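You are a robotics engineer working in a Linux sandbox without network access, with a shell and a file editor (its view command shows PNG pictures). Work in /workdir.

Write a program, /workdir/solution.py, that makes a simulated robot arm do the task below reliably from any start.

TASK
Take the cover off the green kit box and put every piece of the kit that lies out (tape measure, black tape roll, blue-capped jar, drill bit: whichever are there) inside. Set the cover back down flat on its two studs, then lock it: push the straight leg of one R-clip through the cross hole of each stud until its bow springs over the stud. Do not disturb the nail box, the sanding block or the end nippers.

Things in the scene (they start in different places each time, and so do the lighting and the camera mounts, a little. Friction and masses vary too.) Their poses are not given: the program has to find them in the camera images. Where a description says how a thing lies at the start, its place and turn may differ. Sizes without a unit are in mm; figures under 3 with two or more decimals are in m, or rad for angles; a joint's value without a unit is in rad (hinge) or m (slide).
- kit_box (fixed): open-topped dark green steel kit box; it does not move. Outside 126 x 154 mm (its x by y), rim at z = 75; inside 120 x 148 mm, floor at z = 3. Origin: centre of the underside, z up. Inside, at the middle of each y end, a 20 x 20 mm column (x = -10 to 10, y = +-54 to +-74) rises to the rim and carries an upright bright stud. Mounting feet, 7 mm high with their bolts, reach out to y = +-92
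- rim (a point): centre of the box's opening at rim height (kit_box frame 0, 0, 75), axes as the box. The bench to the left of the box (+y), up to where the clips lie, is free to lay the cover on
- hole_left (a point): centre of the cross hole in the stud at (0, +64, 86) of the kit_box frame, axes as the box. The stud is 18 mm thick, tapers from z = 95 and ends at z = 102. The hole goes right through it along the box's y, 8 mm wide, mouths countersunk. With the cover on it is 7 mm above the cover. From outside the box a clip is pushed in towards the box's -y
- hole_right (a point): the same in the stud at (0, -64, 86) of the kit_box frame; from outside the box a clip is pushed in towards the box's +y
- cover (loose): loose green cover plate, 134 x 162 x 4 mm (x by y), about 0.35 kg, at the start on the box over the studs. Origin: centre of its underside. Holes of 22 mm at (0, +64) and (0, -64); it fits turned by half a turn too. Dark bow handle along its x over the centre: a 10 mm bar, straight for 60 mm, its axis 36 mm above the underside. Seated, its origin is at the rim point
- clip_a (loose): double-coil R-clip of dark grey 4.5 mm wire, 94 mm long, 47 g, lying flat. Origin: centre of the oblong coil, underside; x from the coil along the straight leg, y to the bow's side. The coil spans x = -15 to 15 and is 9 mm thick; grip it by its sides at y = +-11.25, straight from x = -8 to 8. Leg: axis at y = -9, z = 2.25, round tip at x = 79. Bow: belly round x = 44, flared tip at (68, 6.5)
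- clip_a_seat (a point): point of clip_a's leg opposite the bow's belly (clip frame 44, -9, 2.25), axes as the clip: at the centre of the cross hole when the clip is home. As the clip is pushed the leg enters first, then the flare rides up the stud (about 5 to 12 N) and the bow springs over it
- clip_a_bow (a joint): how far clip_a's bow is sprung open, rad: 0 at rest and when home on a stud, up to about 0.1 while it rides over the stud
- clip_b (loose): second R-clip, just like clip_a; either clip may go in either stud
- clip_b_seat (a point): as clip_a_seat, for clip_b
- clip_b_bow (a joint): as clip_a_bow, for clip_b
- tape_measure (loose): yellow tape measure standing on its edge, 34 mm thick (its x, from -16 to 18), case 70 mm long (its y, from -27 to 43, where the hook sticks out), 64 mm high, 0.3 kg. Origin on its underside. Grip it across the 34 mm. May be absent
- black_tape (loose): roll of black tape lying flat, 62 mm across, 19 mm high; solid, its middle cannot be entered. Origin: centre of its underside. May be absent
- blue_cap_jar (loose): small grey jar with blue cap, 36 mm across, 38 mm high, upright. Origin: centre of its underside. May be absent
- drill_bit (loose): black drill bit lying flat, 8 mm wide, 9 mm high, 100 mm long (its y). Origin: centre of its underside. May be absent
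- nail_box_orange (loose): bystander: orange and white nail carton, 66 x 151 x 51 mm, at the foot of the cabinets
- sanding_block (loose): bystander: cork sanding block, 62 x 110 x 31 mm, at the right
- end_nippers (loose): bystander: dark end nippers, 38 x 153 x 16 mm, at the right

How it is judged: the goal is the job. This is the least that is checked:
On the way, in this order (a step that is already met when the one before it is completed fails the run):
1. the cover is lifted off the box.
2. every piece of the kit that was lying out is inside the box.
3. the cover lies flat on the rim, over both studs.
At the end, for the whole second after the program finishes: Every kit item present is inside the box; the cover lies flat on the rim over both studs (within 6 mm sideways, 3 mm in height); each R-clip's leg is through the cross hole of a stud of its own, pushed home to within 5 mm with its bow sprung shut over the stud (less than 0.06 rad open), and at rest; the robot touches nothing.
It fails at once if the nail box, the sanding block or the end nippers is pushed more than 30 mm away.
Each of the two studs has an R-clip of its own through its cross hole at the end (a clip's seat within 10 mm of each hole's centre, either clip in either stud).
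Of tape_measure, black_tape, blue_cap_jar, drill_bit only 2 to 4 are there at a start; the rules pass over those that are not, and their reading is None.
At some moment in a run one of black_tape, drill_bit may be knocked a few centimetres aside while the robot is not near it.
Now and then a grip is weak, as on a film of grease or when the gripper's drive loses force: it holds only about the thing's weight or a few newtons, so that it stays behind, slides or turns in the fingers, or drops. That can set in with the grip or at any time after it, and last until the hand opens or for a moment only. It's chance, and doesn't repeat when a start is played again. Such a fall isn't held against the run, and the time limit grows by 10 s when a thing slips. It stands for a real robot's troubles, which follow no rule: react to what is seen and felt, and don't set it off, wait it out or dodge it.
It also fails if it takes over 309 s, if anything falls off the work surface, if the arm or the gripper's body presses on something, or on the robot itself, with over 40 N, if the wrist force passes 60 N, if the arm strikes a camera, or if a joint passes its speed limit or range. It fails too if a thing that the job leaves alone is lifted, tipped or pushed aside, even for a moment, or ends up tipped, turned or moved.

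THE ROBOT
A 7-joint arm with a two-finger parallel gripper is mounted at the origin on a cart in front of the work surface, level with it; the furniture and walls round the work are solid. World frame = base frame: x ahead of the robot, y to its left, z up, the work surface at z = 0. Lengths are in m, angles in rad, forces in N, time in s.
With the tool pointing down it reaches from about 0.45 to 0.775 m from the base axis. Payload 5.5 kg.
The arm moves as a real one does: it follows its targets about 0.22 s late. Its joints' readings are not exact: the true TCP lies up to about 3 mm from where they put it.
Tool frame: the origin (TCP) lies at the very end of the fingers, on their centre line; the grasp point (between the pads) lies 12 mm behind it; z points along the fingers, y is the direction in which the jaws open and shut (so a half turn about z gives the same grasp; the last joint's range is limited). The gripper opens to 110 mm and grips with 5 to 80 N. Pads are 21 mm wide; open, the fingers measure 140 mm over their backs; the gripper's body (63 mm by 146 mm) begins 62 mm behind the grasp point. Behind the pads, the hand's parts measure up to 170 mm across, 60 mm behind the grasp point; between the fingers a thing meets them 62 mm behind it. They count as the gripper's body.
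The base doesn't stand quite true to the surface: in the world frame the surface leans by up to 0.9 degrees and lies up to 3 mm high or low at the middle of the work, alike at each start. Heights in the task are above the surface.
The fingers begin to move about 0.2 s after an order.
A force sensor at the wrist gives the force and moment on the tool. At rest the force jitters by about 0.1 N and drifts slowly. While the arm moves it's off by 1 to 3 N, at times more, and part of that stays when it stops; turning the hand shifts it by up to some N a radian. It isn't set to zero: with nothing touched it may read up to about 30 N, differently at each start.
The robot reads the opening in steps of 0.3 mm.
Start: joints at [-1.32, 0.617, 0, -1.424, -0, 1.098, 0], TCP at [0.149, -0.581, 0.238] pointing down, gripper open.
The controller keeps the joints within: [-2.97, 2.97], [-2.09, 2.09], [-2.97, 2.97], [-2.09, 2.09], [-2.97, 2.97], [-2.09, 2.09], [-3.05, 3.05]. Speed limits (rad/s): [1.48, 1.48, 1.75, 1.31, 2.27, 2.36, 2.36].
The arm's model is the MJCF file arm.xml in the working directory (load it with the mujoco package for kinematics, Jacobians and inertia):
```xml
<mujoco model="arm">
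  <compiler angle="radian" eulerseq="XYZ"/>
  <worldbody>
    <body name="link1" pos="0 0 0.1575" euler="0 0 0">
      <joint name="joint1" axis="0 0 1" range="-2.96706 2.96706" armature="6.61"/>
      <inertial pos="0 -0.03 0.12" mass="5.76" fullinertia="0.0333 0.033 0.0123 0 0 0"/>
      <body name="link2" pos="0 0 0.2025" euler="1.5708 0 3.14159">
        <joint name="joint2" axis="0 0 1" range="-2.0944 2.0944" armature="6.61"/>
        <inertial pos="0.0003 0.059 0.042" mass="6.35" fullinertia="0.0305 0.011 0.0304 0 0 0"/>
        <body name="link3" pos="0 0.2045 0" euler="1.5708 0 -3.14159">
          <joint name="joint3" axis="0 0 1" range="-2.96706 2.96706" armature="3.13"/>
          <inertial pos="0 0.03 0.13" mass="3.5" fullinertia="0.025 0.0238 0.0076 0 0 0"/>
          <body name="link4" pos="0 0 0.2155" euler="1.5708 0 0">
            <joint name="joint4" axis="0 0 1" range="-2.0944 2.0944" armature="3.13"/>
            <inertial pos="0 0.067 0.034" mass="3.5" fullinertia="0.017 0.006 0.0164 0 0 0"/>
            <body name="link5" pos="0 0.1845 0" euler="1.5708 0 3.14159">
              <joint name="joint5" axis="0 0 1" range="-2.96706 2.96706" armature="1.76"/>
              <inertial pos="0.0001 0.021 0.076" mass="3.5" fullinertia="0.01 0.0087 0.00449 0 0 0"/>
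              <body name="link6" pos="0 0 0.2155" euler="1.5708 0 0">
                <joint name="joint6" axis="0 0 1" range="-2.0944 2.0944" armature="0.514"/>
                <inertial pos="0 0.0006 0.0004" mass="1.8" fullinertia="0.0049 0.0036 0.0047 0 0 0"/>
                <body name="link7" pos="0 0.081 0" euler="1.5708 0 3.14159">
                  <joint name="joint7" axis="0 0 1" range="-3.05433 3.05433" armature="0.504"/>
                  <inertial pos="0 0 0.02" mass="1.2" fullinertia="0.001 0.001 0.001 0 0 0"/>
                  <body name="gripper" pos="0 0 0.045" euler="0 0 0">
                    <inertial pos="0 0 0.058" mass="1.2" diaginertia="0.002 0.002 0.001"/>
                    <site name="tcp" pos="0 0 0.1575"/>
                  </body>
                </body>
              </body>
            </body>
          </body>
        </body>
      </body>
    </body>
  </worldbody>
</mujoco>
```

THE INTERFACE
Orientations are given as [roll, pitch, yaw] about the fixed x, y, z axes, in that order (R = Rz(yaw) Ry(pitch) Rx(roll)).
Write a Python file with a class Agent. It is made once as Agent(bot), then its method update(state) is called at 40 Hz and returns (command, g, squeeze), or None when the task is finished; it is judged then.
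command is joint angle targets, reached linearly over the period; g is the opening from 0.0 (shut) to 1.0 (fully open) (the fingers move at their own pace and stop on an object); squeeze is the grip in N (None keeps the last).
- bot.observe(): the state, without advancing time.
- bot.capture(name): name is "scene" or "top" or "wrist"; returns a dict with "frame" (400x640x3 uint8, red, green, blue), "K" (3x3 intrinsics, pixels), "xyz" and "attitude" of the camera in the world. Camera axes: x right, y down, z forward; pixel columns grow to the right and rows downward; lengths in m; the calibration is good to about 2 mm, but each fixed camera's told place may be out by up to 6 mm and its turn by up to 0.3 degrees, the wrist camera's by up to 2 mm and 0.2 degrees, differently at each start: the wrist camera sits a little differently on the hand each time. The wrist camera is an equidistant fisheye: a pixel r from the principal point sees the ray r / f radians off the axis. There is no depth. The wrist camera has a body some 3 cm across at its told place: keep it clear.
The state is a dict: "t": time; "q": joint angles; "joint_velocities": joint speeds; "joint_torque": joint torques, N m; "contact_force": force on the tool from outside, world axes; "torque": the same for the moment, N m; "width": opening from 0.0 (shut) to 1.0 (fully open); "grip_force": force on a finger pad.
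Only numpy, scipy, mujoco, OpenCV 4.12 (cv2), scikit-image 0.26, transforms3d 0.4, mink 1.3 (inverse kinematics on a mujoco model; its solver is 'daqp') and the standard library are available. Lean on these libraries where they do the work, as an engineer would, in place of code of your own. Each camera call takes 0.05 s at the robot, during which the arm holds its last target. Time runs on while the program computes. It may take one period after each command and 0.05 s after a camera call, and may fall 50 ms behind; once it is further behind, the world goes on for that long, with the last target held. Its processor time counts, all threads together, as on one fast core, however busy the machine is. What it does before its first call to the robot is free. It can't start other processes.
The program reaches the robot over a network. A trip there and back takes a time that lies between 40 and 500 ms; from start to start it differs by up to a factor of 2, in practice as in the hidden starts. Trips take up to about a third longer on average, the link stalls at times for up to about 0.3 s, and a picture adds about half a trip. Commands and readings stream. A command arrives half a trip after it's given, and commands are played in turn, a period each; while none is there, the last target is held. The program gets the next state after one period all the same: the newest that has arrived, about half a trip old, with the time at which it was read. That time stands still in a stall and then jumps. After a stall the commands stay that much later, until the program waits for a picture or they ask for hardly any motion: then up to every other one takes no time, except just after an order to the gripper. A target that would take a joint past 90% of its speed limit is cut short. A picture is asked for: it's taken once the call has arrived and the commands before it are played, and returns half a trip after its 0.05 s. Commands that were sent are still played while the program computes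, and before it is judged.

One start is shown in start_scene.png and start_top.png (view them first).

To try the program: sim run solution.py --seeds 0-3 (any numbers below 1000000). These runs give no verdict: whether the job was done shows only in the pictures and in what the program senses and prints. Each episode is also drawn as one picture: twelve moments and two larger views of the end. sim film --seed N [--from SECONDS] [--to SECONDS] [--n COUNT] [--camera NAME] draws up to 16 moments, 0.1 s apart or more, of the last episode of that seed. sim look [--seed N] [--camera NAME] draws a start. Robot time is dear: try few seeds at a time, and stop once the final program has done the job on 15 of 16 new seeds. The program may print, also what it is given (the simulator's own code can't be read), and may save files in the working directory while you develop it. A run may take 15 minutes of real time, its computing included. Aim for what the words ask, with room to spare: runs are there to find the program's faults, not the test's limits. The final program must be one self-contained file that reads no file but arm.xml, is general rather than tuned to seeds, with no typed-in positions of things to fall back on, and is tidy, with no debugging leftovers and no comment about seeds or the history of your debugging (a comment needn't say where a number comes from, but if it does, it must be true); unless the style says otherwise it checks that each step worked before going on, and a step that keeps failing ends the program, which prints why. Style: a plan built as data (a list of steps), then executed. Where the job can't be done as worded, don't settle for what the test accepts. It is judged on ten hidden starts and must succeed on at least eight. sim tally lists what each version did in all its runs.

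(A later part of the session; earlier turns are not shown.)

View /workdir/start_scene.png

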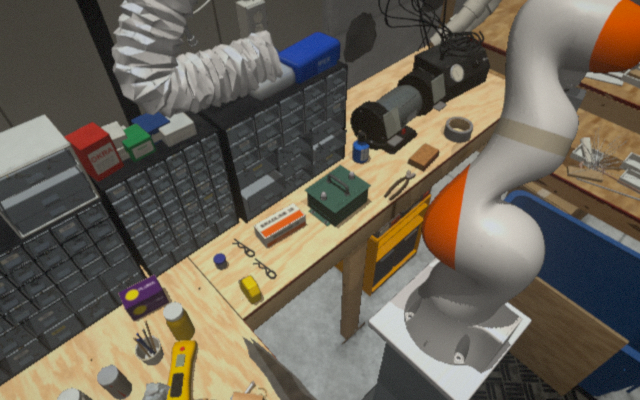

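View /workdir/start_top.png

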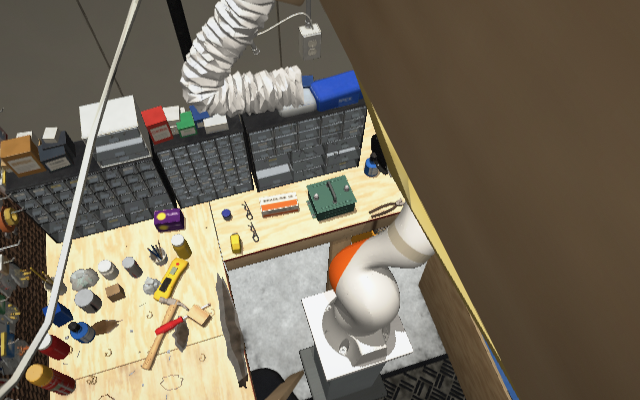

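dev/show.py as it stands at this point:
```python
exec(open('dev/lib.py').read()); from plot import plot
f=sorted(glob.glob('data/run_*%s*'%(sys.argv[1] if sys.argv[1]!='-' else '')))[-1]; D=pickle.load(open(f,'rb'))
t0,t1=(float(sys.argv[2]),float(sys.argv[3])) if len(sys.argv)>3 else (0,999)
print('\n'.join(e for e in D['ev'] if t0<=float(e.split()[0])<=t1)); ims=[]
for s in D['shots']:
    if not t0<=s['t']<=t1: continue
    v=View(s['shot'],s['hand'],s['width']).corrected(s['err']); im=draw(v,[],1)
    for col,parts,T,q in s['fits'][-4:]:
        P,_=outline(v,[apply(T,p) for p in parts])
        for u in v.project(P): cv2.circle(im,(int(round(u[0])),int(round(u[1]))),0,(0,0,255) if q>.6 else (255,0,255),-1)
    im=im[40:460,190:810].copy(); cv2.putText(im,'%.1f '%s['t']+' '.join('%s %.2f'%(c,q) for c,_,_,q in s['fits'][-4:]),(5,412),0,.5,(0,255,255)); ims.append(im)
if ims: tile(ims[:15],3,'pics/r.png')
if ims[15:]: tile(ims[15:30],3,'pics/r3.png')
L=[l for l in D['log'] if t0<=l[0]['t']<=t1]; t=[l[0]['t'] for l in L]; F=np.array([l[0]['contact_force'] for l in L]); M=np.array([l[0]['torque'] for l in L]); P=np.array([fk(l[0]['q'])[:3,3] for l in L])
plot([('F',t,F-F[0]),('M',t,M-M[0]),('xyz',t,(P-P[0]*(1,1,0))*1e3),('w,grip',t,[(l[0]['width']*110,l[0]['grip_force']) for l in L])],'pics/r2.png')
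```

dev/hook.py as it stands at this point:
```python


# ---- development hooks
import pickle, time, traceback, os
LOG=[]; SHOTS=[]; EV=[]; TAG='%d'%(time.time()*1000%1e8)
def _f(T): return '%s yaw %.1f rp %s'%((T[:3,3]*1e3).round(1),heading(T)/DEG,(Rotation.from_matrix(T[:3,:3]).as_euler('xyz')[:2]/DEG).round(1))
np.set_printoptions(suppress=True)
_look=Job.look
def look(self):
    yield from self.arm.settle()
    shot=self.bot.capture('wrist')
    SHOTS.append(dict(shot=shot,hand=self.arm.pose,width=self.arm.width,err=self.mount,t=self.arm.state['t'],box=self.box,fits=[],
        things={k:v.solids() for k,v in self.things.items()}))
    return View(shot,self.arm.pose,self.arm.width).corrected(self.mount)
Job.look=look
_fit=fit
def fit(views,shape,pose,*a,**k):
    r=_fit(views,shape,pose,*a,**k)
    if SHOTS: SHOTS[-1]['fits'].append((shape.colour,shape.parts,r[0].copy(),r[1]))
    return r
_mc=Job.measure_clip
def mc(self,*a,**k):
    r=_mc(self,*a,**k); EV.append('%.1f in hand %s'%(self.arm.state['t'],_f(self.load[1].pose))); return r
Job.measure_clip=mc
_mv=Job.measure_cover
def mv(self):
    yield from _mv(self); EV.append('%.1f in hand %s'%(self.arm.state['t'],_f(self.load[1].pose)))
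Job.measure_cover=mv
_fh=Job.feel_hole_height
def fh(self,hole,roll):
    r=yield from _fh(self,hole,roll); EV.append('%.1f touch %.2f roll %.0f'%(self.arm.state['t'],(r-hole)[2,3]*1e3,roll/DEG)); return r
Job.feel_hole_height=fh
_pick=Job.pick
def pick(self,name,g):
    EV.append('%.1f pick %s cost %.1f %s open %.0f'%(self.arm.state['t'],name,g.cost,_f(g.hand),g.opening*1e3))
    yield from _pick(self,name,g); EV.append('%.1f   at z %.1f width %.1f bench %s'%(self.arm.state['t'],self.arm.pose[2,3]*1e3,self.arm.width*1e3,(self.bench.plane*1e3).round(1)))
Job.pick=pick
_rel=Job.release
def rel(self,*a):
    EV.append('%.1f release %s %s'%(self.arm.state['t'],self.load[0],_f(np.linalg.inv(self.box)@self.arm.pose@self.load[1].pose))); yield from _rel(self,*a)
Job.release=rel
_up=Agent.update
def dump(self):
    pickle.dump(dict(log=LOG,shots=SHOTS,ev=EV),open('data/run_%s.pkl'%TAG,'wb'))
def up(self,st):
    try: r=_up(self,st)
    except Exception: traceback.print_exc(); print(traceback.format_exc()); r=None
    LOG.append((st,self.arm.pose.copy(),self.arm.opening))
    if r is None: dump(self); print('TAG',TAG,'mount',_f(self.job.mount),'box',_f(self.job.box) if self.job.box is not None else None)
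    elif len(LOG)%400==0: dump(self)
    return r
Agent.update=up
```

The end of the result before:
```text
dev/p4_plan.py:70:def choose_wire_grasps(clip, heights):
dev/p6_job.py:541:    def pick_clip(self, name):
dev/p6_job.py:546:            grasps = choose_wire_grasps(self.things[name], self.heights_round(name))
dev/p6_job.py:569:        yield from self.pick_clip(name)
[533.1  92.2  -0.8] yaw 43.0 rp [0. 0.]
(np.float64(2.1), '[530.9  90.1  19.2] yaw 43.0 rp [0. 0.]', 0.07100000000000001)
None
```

```bash
cd /workdir && awk 'length>120{print FILENAME": "FNR": "length}' dev/p[1-6]_*.py; python - <<'E'
import re,collections
s=open('solution.py').read(); c=collections.Counter(re.findall(r'[A-Za-z_]\w+',s))
print([n for n in set(re.findall(r'^\s*(?:def|class) (\w+)',s,re.M)+re.findall(r'^([A-Z_]+)\b',s,re.M)+re.findall(r'self\.(\w+)',s)) if c[n]<2])
E
sim run dev/sol_dev.py --seeds 10-13
```

```text
dev/p2_models.py: 60: 122
dev/p3_vision.py: 244: 130
dev/p3_vision.py: 260: 128
dev/p4_plan.py: 146: 121
dev/p4_plan.py: 200: 131
dev/p5_arm.py: 59: 123
dev/p6_job.py: 76: 123
dev/p6_job.py: 150: 127
dev/p6_job.py: 277: 132
dev/p6_job.py: 500: 131
dev/p6_job.py: 535: 127
dev/p6_job.py: 624: 125
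['K', 'Agent']
seed 10: ran (168.2 s, 7.83 s of it while the program computed)
  peaks (forces smoothed over 0.04 s; joint_speed as a share of its limit): {'wrist_N': 30.45, 'joint_speed': 0.67}
  printed:
      0.0 s  survey the bench
      lying out: jar, tape measure
      8.3 s  take the cover off
     26.8 s  pack the tape measure
     34.6 s    failed: there is no free path
     54.2 s  pack the tape roll
     54.2 s  pack the drill bit
     54.2 s  pack the jar
     72.6 s  pack what is left
     76.0 s  put the cover on
     91.6 s  lock the right stud
      the clip is 1.0 mm from home
    127.6 s  lock the left stud
      the clip is 1.3 mm from home
    163.3 s  withdraw
    166.7 s  done: the kit is packed and locked
    TAG 33946656 mount [ 0.6 -1.1  0.8] yaw -0.6 rp [0. 0.] box [496.5 -74.3  -0.5] yaw -17.1 rp [0. 0.]
seed 11: ran (190.24 s, 6.36 s of it while the program computed)
  peaks (forces smoothed over 0.04 s; joint_speed as a share of its limit): {'wrist_N': 9.08, 'joint_speed': 0.68}
  printed:
      0.0 s  survey the bench
      lying out: drill bit, jar, tape measure, tape roll
      8.1 s  take the cover off
     26.9 s  pack the tape measure
     41.8 s  pack the tape roll
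     58.0 s  pack the drill bit
     84.4 s  pack the jar
    102.2 s  pack what is left
    102.2 s  put the cover on
    118.7 s  lock the right stud
      the clip is 0.4 mm from home
    152.8 s  lock the left stud
      the clip is 1.2 mm from home
    185.6 s  withdraw
    188.8 s  done: the kit is packed and locked
    TAG 33946720 mount [1.  0.7 0.5] yaw -0.6 rp [0. 0.] box [463.3 -42.2  -0.4] yaw -19.8 rp [0. 0.]
seed 12: ran (104.64 s, 6.08 s of it while the program computed)
  peaks (forces smoothed over 0.04 s; joint_speed as a share of its limit): {'wrist_N': 20.42, 'joint_speed': 0.67}
  printed:
      0.0 s  survey the bench
      lying out: drill bit, jar, tape measure, tape roll
      7.8 s  take the cover off
     24.9 s  pack the tape measure
     27.8 s    failed: there is no room to grip tape measure
     27.8 s  pack the tape roll
     44.8 s  pack the drill bit
     66.3 s  pack the jar
     83.4 s  pack the tape measure
    100.3 s    failed: there is no room to grip tape measure
    101.3 s    failed: there is no room to grip tape measure
    102.0 s    failed: there is no room to grip tape measure
    102.5 s    failed: there is no room to grip tape measure
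    103.0 s    failed: there is no room to grip tape measure
    103.0 s  stopped: could not pack the tape measure
    TAG 33946800 mount [-1.2  0.  -1.4] yaw -0.5 rp [0. 0.] box [519.7 -73.5  -0.8] yaw -16.4 rp [0. 0.]
seed 13: ran (152.67 s, 4.76 s of it while the program computed)
  peaks (forces smoothed over 0.04 s; joint_speed as a share of its limit): {'wrist_N': 8.58, 'joint_speed': 0.68}
  printed:
      0.0 s  survey the bench
      lying out: jar, tape roll
      8.1 s  take the cover off
     26.4 s  pack the tape measure
     26.4 s  pack the tape roll
     42.6 s  pack the drill bit
     42.6 s  pack the jar
     61.4 s  pack what is left
     64.7 s  put the cover on
     80.8 s  lock the right stud
      the clip is 0.6 mm from home
    115.4 s  lock the left stud
      the clip is 1.2 mm from home
    148.1 s  withdraw
    151.2 s  done: the kit is packed and locked
    TAG 33946653 mount [-0.5  1.2 -1.1] yaw -0.6 rp [0. 0.] box [491.5 -79.4  -0.5] yaw -14.7 rp [0. 0.]
seed 10 drawn, picture: /workdir/pics/film_37_10.png
seed 11 drawn, picture: /workdir/pics/film_37_11.png
seed 12 drawn, picture: /workdir/pics/film_37_12.png
seed 13 drawn, picture: /workdir/pics/film_37_13.png
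4 run
```

```bash
cd /workdir && python dev/show.py 33946656 0 60; cp pics/r.png pics/a.png; cp pics/r2.png pics/a2.png; python dev/show.py 33946800 0 104
```

View /workdir/pics/r.png

View /workdir/pics/a.png

```text
14.0 pick cover cost 0.1 [495.9 -74.   91.4] yaw -17.1 rp [0. 0.] open 27
17.4   at z 91.4 width 9.9 bench [-0.2 -1.5  1.4]
19.1 in hand [  0.2   0.2 -16.5] yaw -0.4 rp [-0.3  0.4]
24.5 release cover [-96.6 179.5   1.8] yaw 17.1 rp [-0.  0.]
29.6 pick tape measure cost 2.9 [416.2 449.8  50.6] yaw -6.2 rp [  0. -24.] open 51
34.6   at z 50.6 width 33.8 bench [-0.2 -1.5  1.4]
38.0 release tape measure [-168.9  414.7    1.7] yaw 17.1 rp [0. 0.]
40.5 pick tape measure cost 0.0 [453.2 370.8  30.2] yaw 0.2 rp [-0.  0.] open 51
44.0   at z 30.2 width 34.4 bench [-0.2 -1.5  1.4]
50.9 release tape measure [ -9.  -10.    4.1] yaw 90.0 rp [0. 0.]
57.4 pick jar cost 1.3 [554.8 333.   27.5] yaw 0.0 rp [ 0. -8.] open 53
13.2 pick cover cost 0.1 [519.4 -73.4  91.1] yaw -16.4 rp [0. 0.] open 27
16.2   at z 91.1 width 9.9 bench [-0.4 -4.7  0.9]
17.8 in hand [  0.2   0.  -16.5] yaw -0.4 rp [-0.2  0.4]
22.8 release cover [-103.7  172.7    1.9] yaw 16.4 rp [-0.  0.]
30.1 pick tape roll cost 0.7 [493.7 297.1   9.7] yaw -60.0 rp [0. 0.] open 79
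34.3   at z 9.7 width 59.2 bench [-0.4 -4.7  0.9]
41.6 release tape roll [  0. -16.  14.] yaw 150.0 rp [0. 0.]
47.8 pick drill bit cost 0.2 [529.1 350.9   1.1] yaw 22.3 rp [0. 0.] open 25
56.6   at z 1.3 width 8.7 bench [-0.4 -3.9  1.3]
63.1 release drill bit [ 24.  -16.   25.7] yaw 90.0 rp [0. 0.]
69.9 pick jar cost 0.4 [413.2 439.6  20.3] yaw 15.0 rp [0. 0.] open 53
73.5   at z 20.3 width 35.2 bench [-0.4 -3.9  1.3]
80.5 release jar [-12.  -28.   20.8] yaw 75.0 rp [0. 0.]
```

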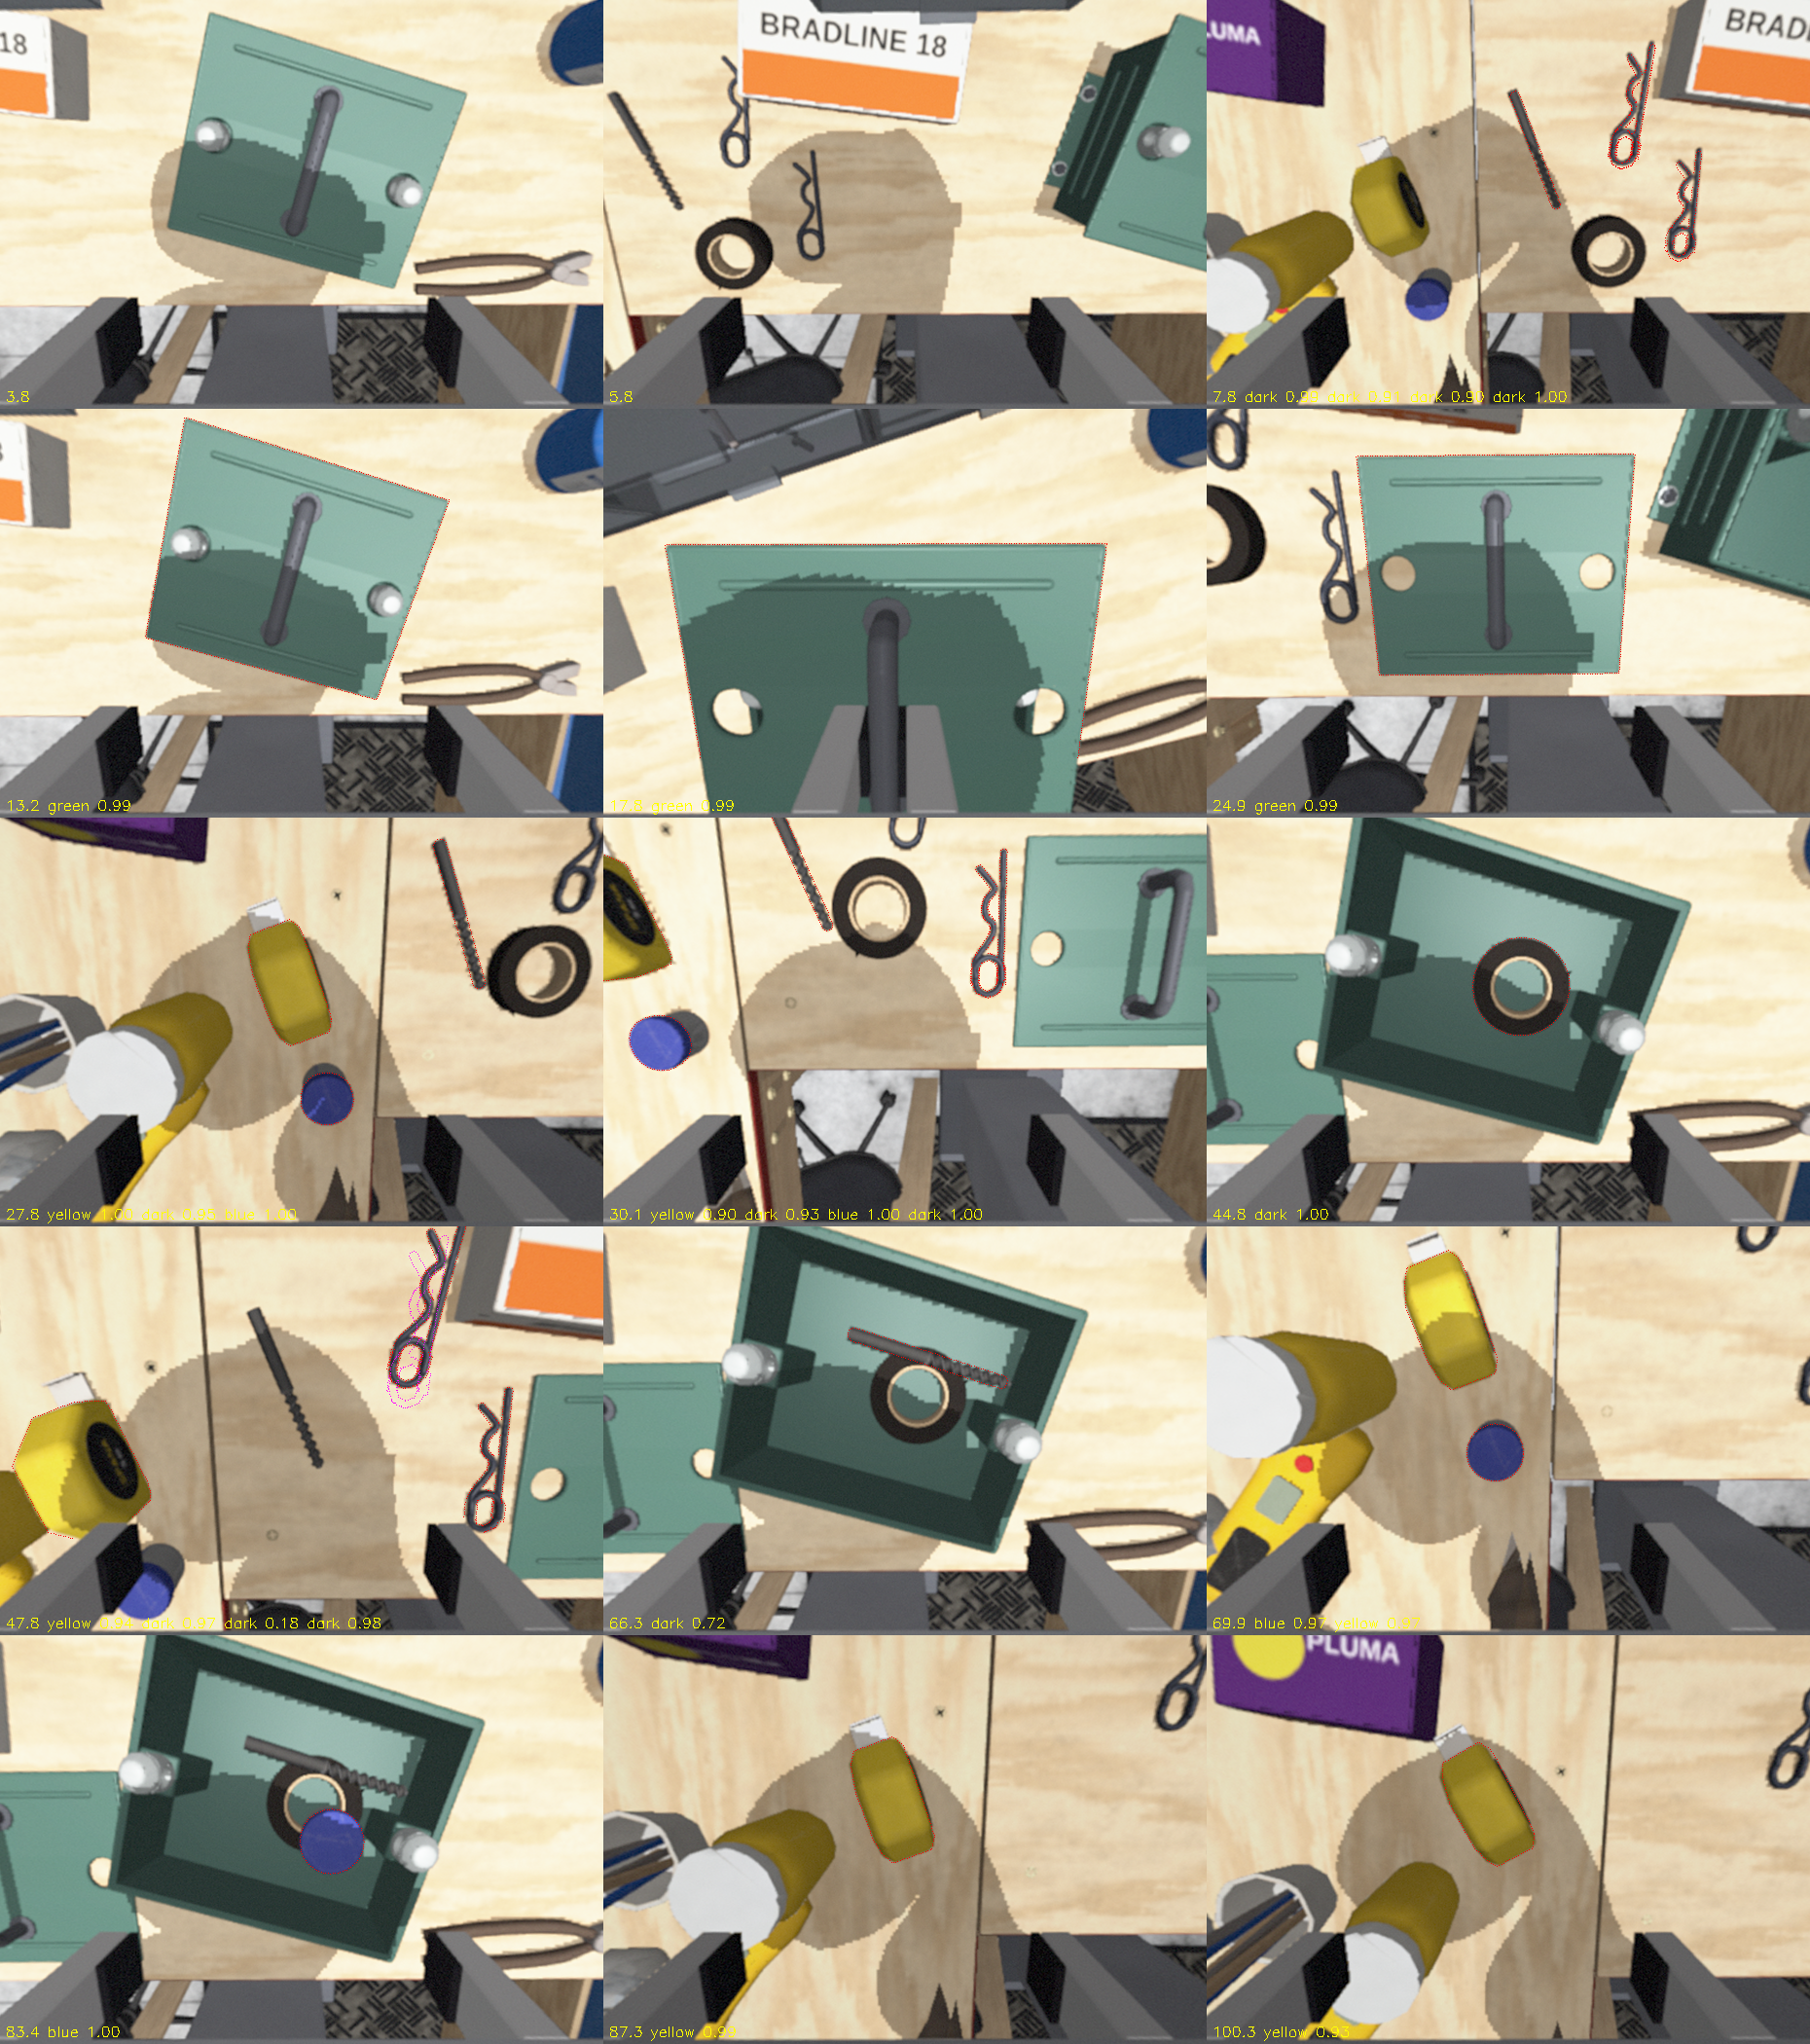

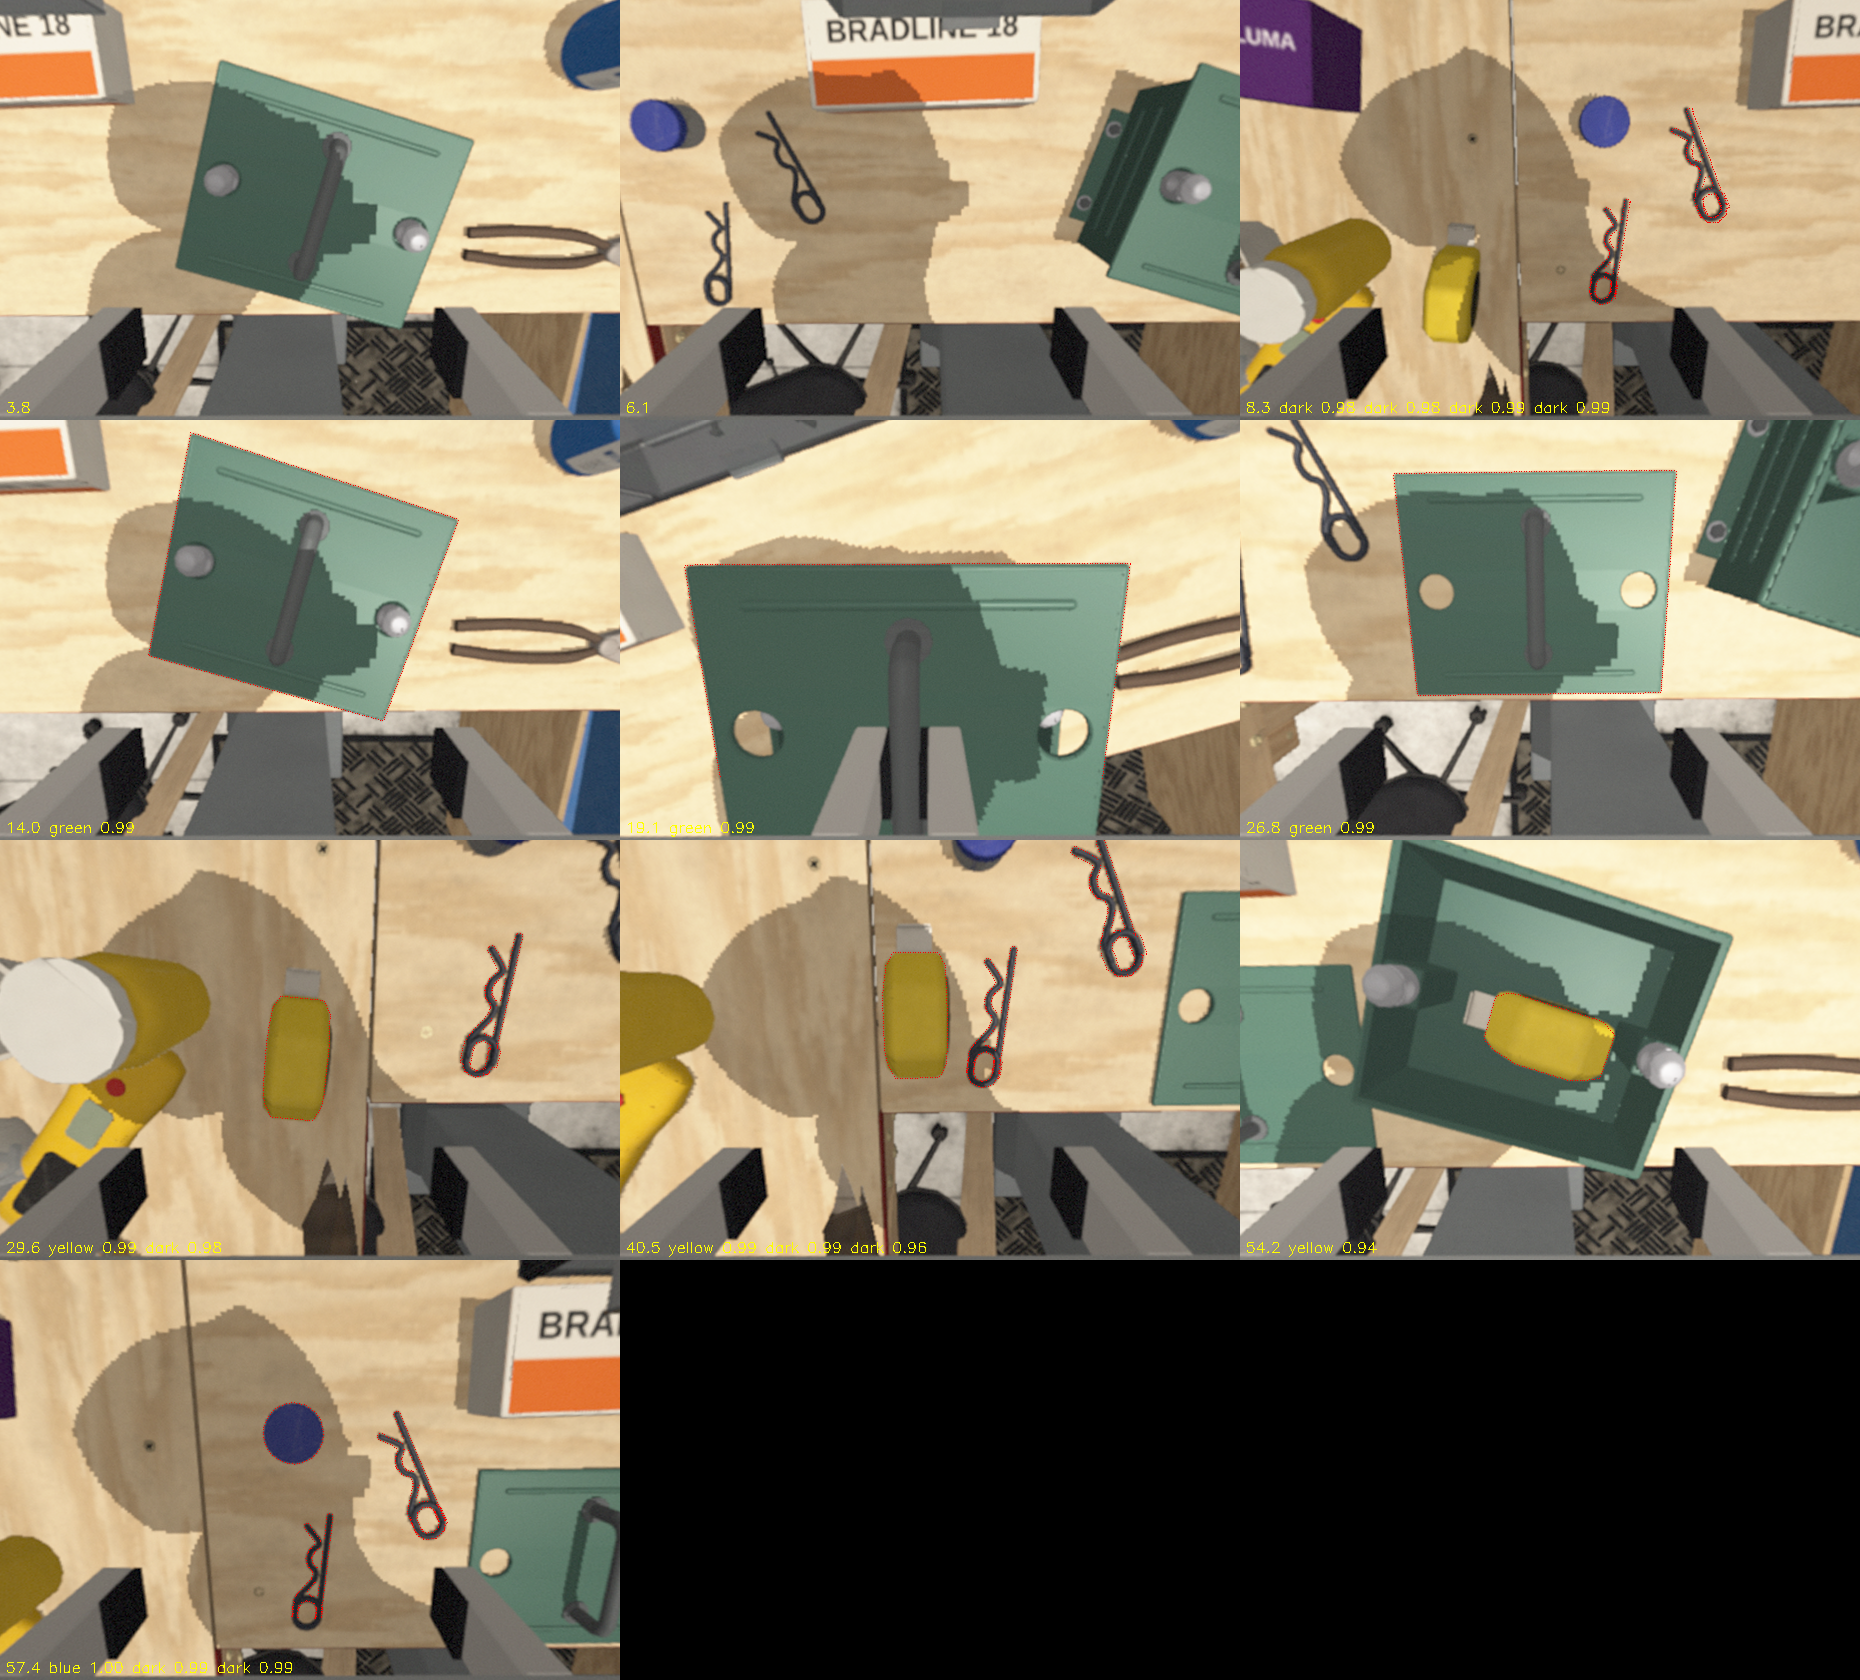

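```bash
cd /workdir && cat dev/mc.py; python - <<'E'
exec(open('dev/lib.py').read())
for tag in ('33946656','33946800'):
    D=pickle.load(open('data/run_%s.pkl'%tag,'rb')); L=D['log']
    t=np.array([l[0]['t'] for l in L]); F=np.array([l[0]['contact_force'] for l in L]); F-=np.median(F,0); n=np.linalg.norm(F,axis=1)
    for k in range(3):
        i=n.argmax(); print(tag,'%.1f'%t[i],F[i].round(1),fmt(fk(L[i][0]['q'])),L[i][0]['width']*110); n[abs(t-t[i])<2]=0
# all start poses seen so far
for f in sorted(glob.glob('data/run_*'))+sorted(glob.glob('data/old/run_*')):
    D=pickle.load(open(f,'rb'))
    if len(D['shots'])>3: print(f[-12:-4],{k[:6]:tuple(int(x) for x in (np.vstack(v[:1]).mean(0)[:2]*1e3).round()) for k,v in D['shots'][3]['things'].items() if k in KIT})
E
python dev/show.py 33946656 28 56 >/dev/null
```

View /workdir/pics/r2.png

```text
# planner check on made-up layouts: start places as seen so far, then a knock until touching
import sys; sys.path.insert(0,'dev')
from dry import *
rng=np.random.default_rng(int(sys.argv[1])); U=rng.uniform
def free(t,others,m):
    return HeightMap(FURNITURE+others).lift(apply(t.pose,t.shape.underside*(1,1,0)),m)<0
stats={}
for it in range(int(sys.argv[2])):
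    J=Job(None,None); J.box=frame((U(.483,.533),U(-.092,-.036),0),U(-19,2)*DEG); T=J.things
    T['nail box']=Thing(NAIL_BOX,frame((U(.548,.586),U(.105,.17),0),U(-3,10)*DEG))
    def put(n,sh,f,m):
        for k in range(300):
            t=Thing(sh,f())
            if free(t,J.solids(),m): T[n]=t; return
    put('clip a',CLIP,lambda:frame((U(.405,.445),U(.21,.32),0),U(-12,18)*DEG),.012); put('clip b',CLIP,lambda:frame((U(.51,.556),U(.225,.32),0),U(-12,26)*DEG),.01)
    for n in KIT:
        if U()<.8: put(n,KIT[n][0],lambda:frame((U(.40,.59),U(.30,.48),0),U(-18,14)*DEG),.012)
    k=rng.choice(['tape roll','drill bit'])
    if k in T:
        a=U(0,6.28); 
        for s in range(int(U(10,35))):
            t=Thing(T[k].shape,shifted(T[k].pose,(.002*np.cos(a),.002*np.sin(a),0)))
            if not free(t,J.solids(k),0.) or t.pose[0,3]<.395 or apply(t.pose,t.shape.underside)[:,0].max()>.65: break
            T[k]=t
    c,P,h=rest_on_bench(COVER,frame((0,0,-.017)),J.box,J.bench.height,J.heights())
    if P is None: print(it,'NO PARK',fmt(J.box),fmt(T['clip a'].pose),fmt(T['nail box'].pose)); continue
    T['cover']=Thing(COVER,P); q=[n for n in KIT if n in T]+['clip a','clip b']; waited=set(); aside=set(); notes=[]
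    while q:
        n=q.pop(0)
        if n=='clip a': T.pop('cover',0)
        if n not in T: continue
        o=T[n]; G=choose_grasps(o,J.heights_round(n))
        if not G or (n in CLIPS and G[0].cost>EASY_GRASP):
            t0=time.process_time(); r=choose_nudge(o,J.heights_round(n))
            if r: o.pose=r[2]; G=choose_grasps(o,J.heights_round(n)); notes.append('nudge %s %.1fs'%(n,time.process_time()-t0))
        if not G:
            k=sum(x in KIT and x not in waited for x in q)
            if n in KIT and n not in waited and k: waited.add(n); q.insert(k,n); notes.append('wait '+n); continue
            notes.append('BLOCKED %s %s'%(n,fmt(o.pose))); break
        if n in CLIPS: del T[n]; continue
        best=(np.inf,); h=J.heights(n)
        for g in G[:16]:
            if g.cost+1.5>best[0]: break
            c,P,hd=rest_in_box(o.shape,np.linalg.inv(g.hand)@o.pose,J.box,h)
            if c+g.cost<best[0]: best=(c+g.cost,g,P,hd)
        if len(best)>1: o.pose=best[2]; continue
        c,P,hd=rest_on_bench(o.shape,np.linalg.inv(G[0].hand)@o.pose,J.box,J.bench.height,h)
        if P is None or n in aside: notes.append('NOROOM %s %s %s'%(n,P is None,fmt(J.box))); break
        notes.append('aside '+n); aside.add(n); o.pose=P; q.insert(0,n)
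    if notes: print(it,notes,flush=True)
33946656 89.3 [-5.1  0.9 30.4] [496.3 -74.7  94.1] yaw -16.7 rp [-0.  -0.5] 9.860180995475114
33946656 24.8 [-1.8 -0.3 11.1] [456.8 125.4  17.6] yaw 0.4 rp [ 0.3 -0.4] 9.860180995475114
33946656 101.5 [-1.5 -1.5  9.7] [417.9 326.7   0.4] yaw -6.3 rp [-0.  0.] 39.440723981900454
33946800 80.7 [-3.7  0.  21. ] [500.4 -97.   39.9] yaw 73.6 rp [-0.  0.] 35.21493212669683
33946800 23.0 [-1.3 -0.5  9.2] [468.8 121.4  17.4] yaw 0.4 rp [ 0.2 -0.5] 9.860180995475114
33946800 55.7 [-1.7 -1.5  6.4] [529.1 350.9  -0.3] yaw 22.3 rp [-0.  0.] 25.073031674208146
31964527 {'tape m': (544, 347), 'tape r': (479, 441)}
31966748 {'tape m': (531, 349), 'tape r': (411, 455), 'drill ': (452, 338)}
31968805 {'jar': (516, 465), 'drill ': (540, 371)}
31971600 {'tape m': (426, 333), 'tape r': (435, 433), 'jar': (522, 473), 'drill ': (580, 358)}
32629900 {'tape m': (426, 333), 'tape r': (435, 433), 'jar': (522, 473), 'drill ': (580, 358)}
32630136 {'tape m': (492, 441), 'jar': (556, 363), 'drill ': (460, 371)}
32630480 {'tape m': (538, 459), 'tape r': (530, 331), 'jar': (419, 341), 'drill ': (416, 426)}
32631235 {'jar': (516, 466), 'drill ': (540, 371)}
33946653 {'tape r': (437, 346), 'jar': (484, 438)}
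33946656 {'tape m': (419, 450), 'jar': (555, 332)}
33946720 {'tape m': (441, 422), 'tape r': (435, 335), 'jar': (528, 460), 'drill ': (536, 342)}
33946800 {'tape m': (486, 462), 'tape r': (445, 289), 'jar': (414, 439), 'drill ': (529, 350)}
27177535 {'tape m': (0,), 'tape r': (0,), 'jar': (0,), 'drill ': (0,)}
27177614 {'tape m': (0,), 'tape r': (0,), 'drill ': (0,)}
27177673 {'tape m': (0,), 'tape r': (0,), 'jar': (0,), 'drill ': (0,)}
27946119 {'tape m': (492, 441), 'jar': (556, 363), 'drill ': (460, 371)}
27946198 {'tape m': (430, 434), 'tape r': (553, 322), 'drill ': (526, 467)}
27946219 {'tape m': (580, 299), 'tape r': (403, 413), 'drill ': (489, 305)}
27946305 {'tape m': (538, 459), 'tape r': (530, 331), 'jar': (419, 341), 'drill ': (416, 426)}
```

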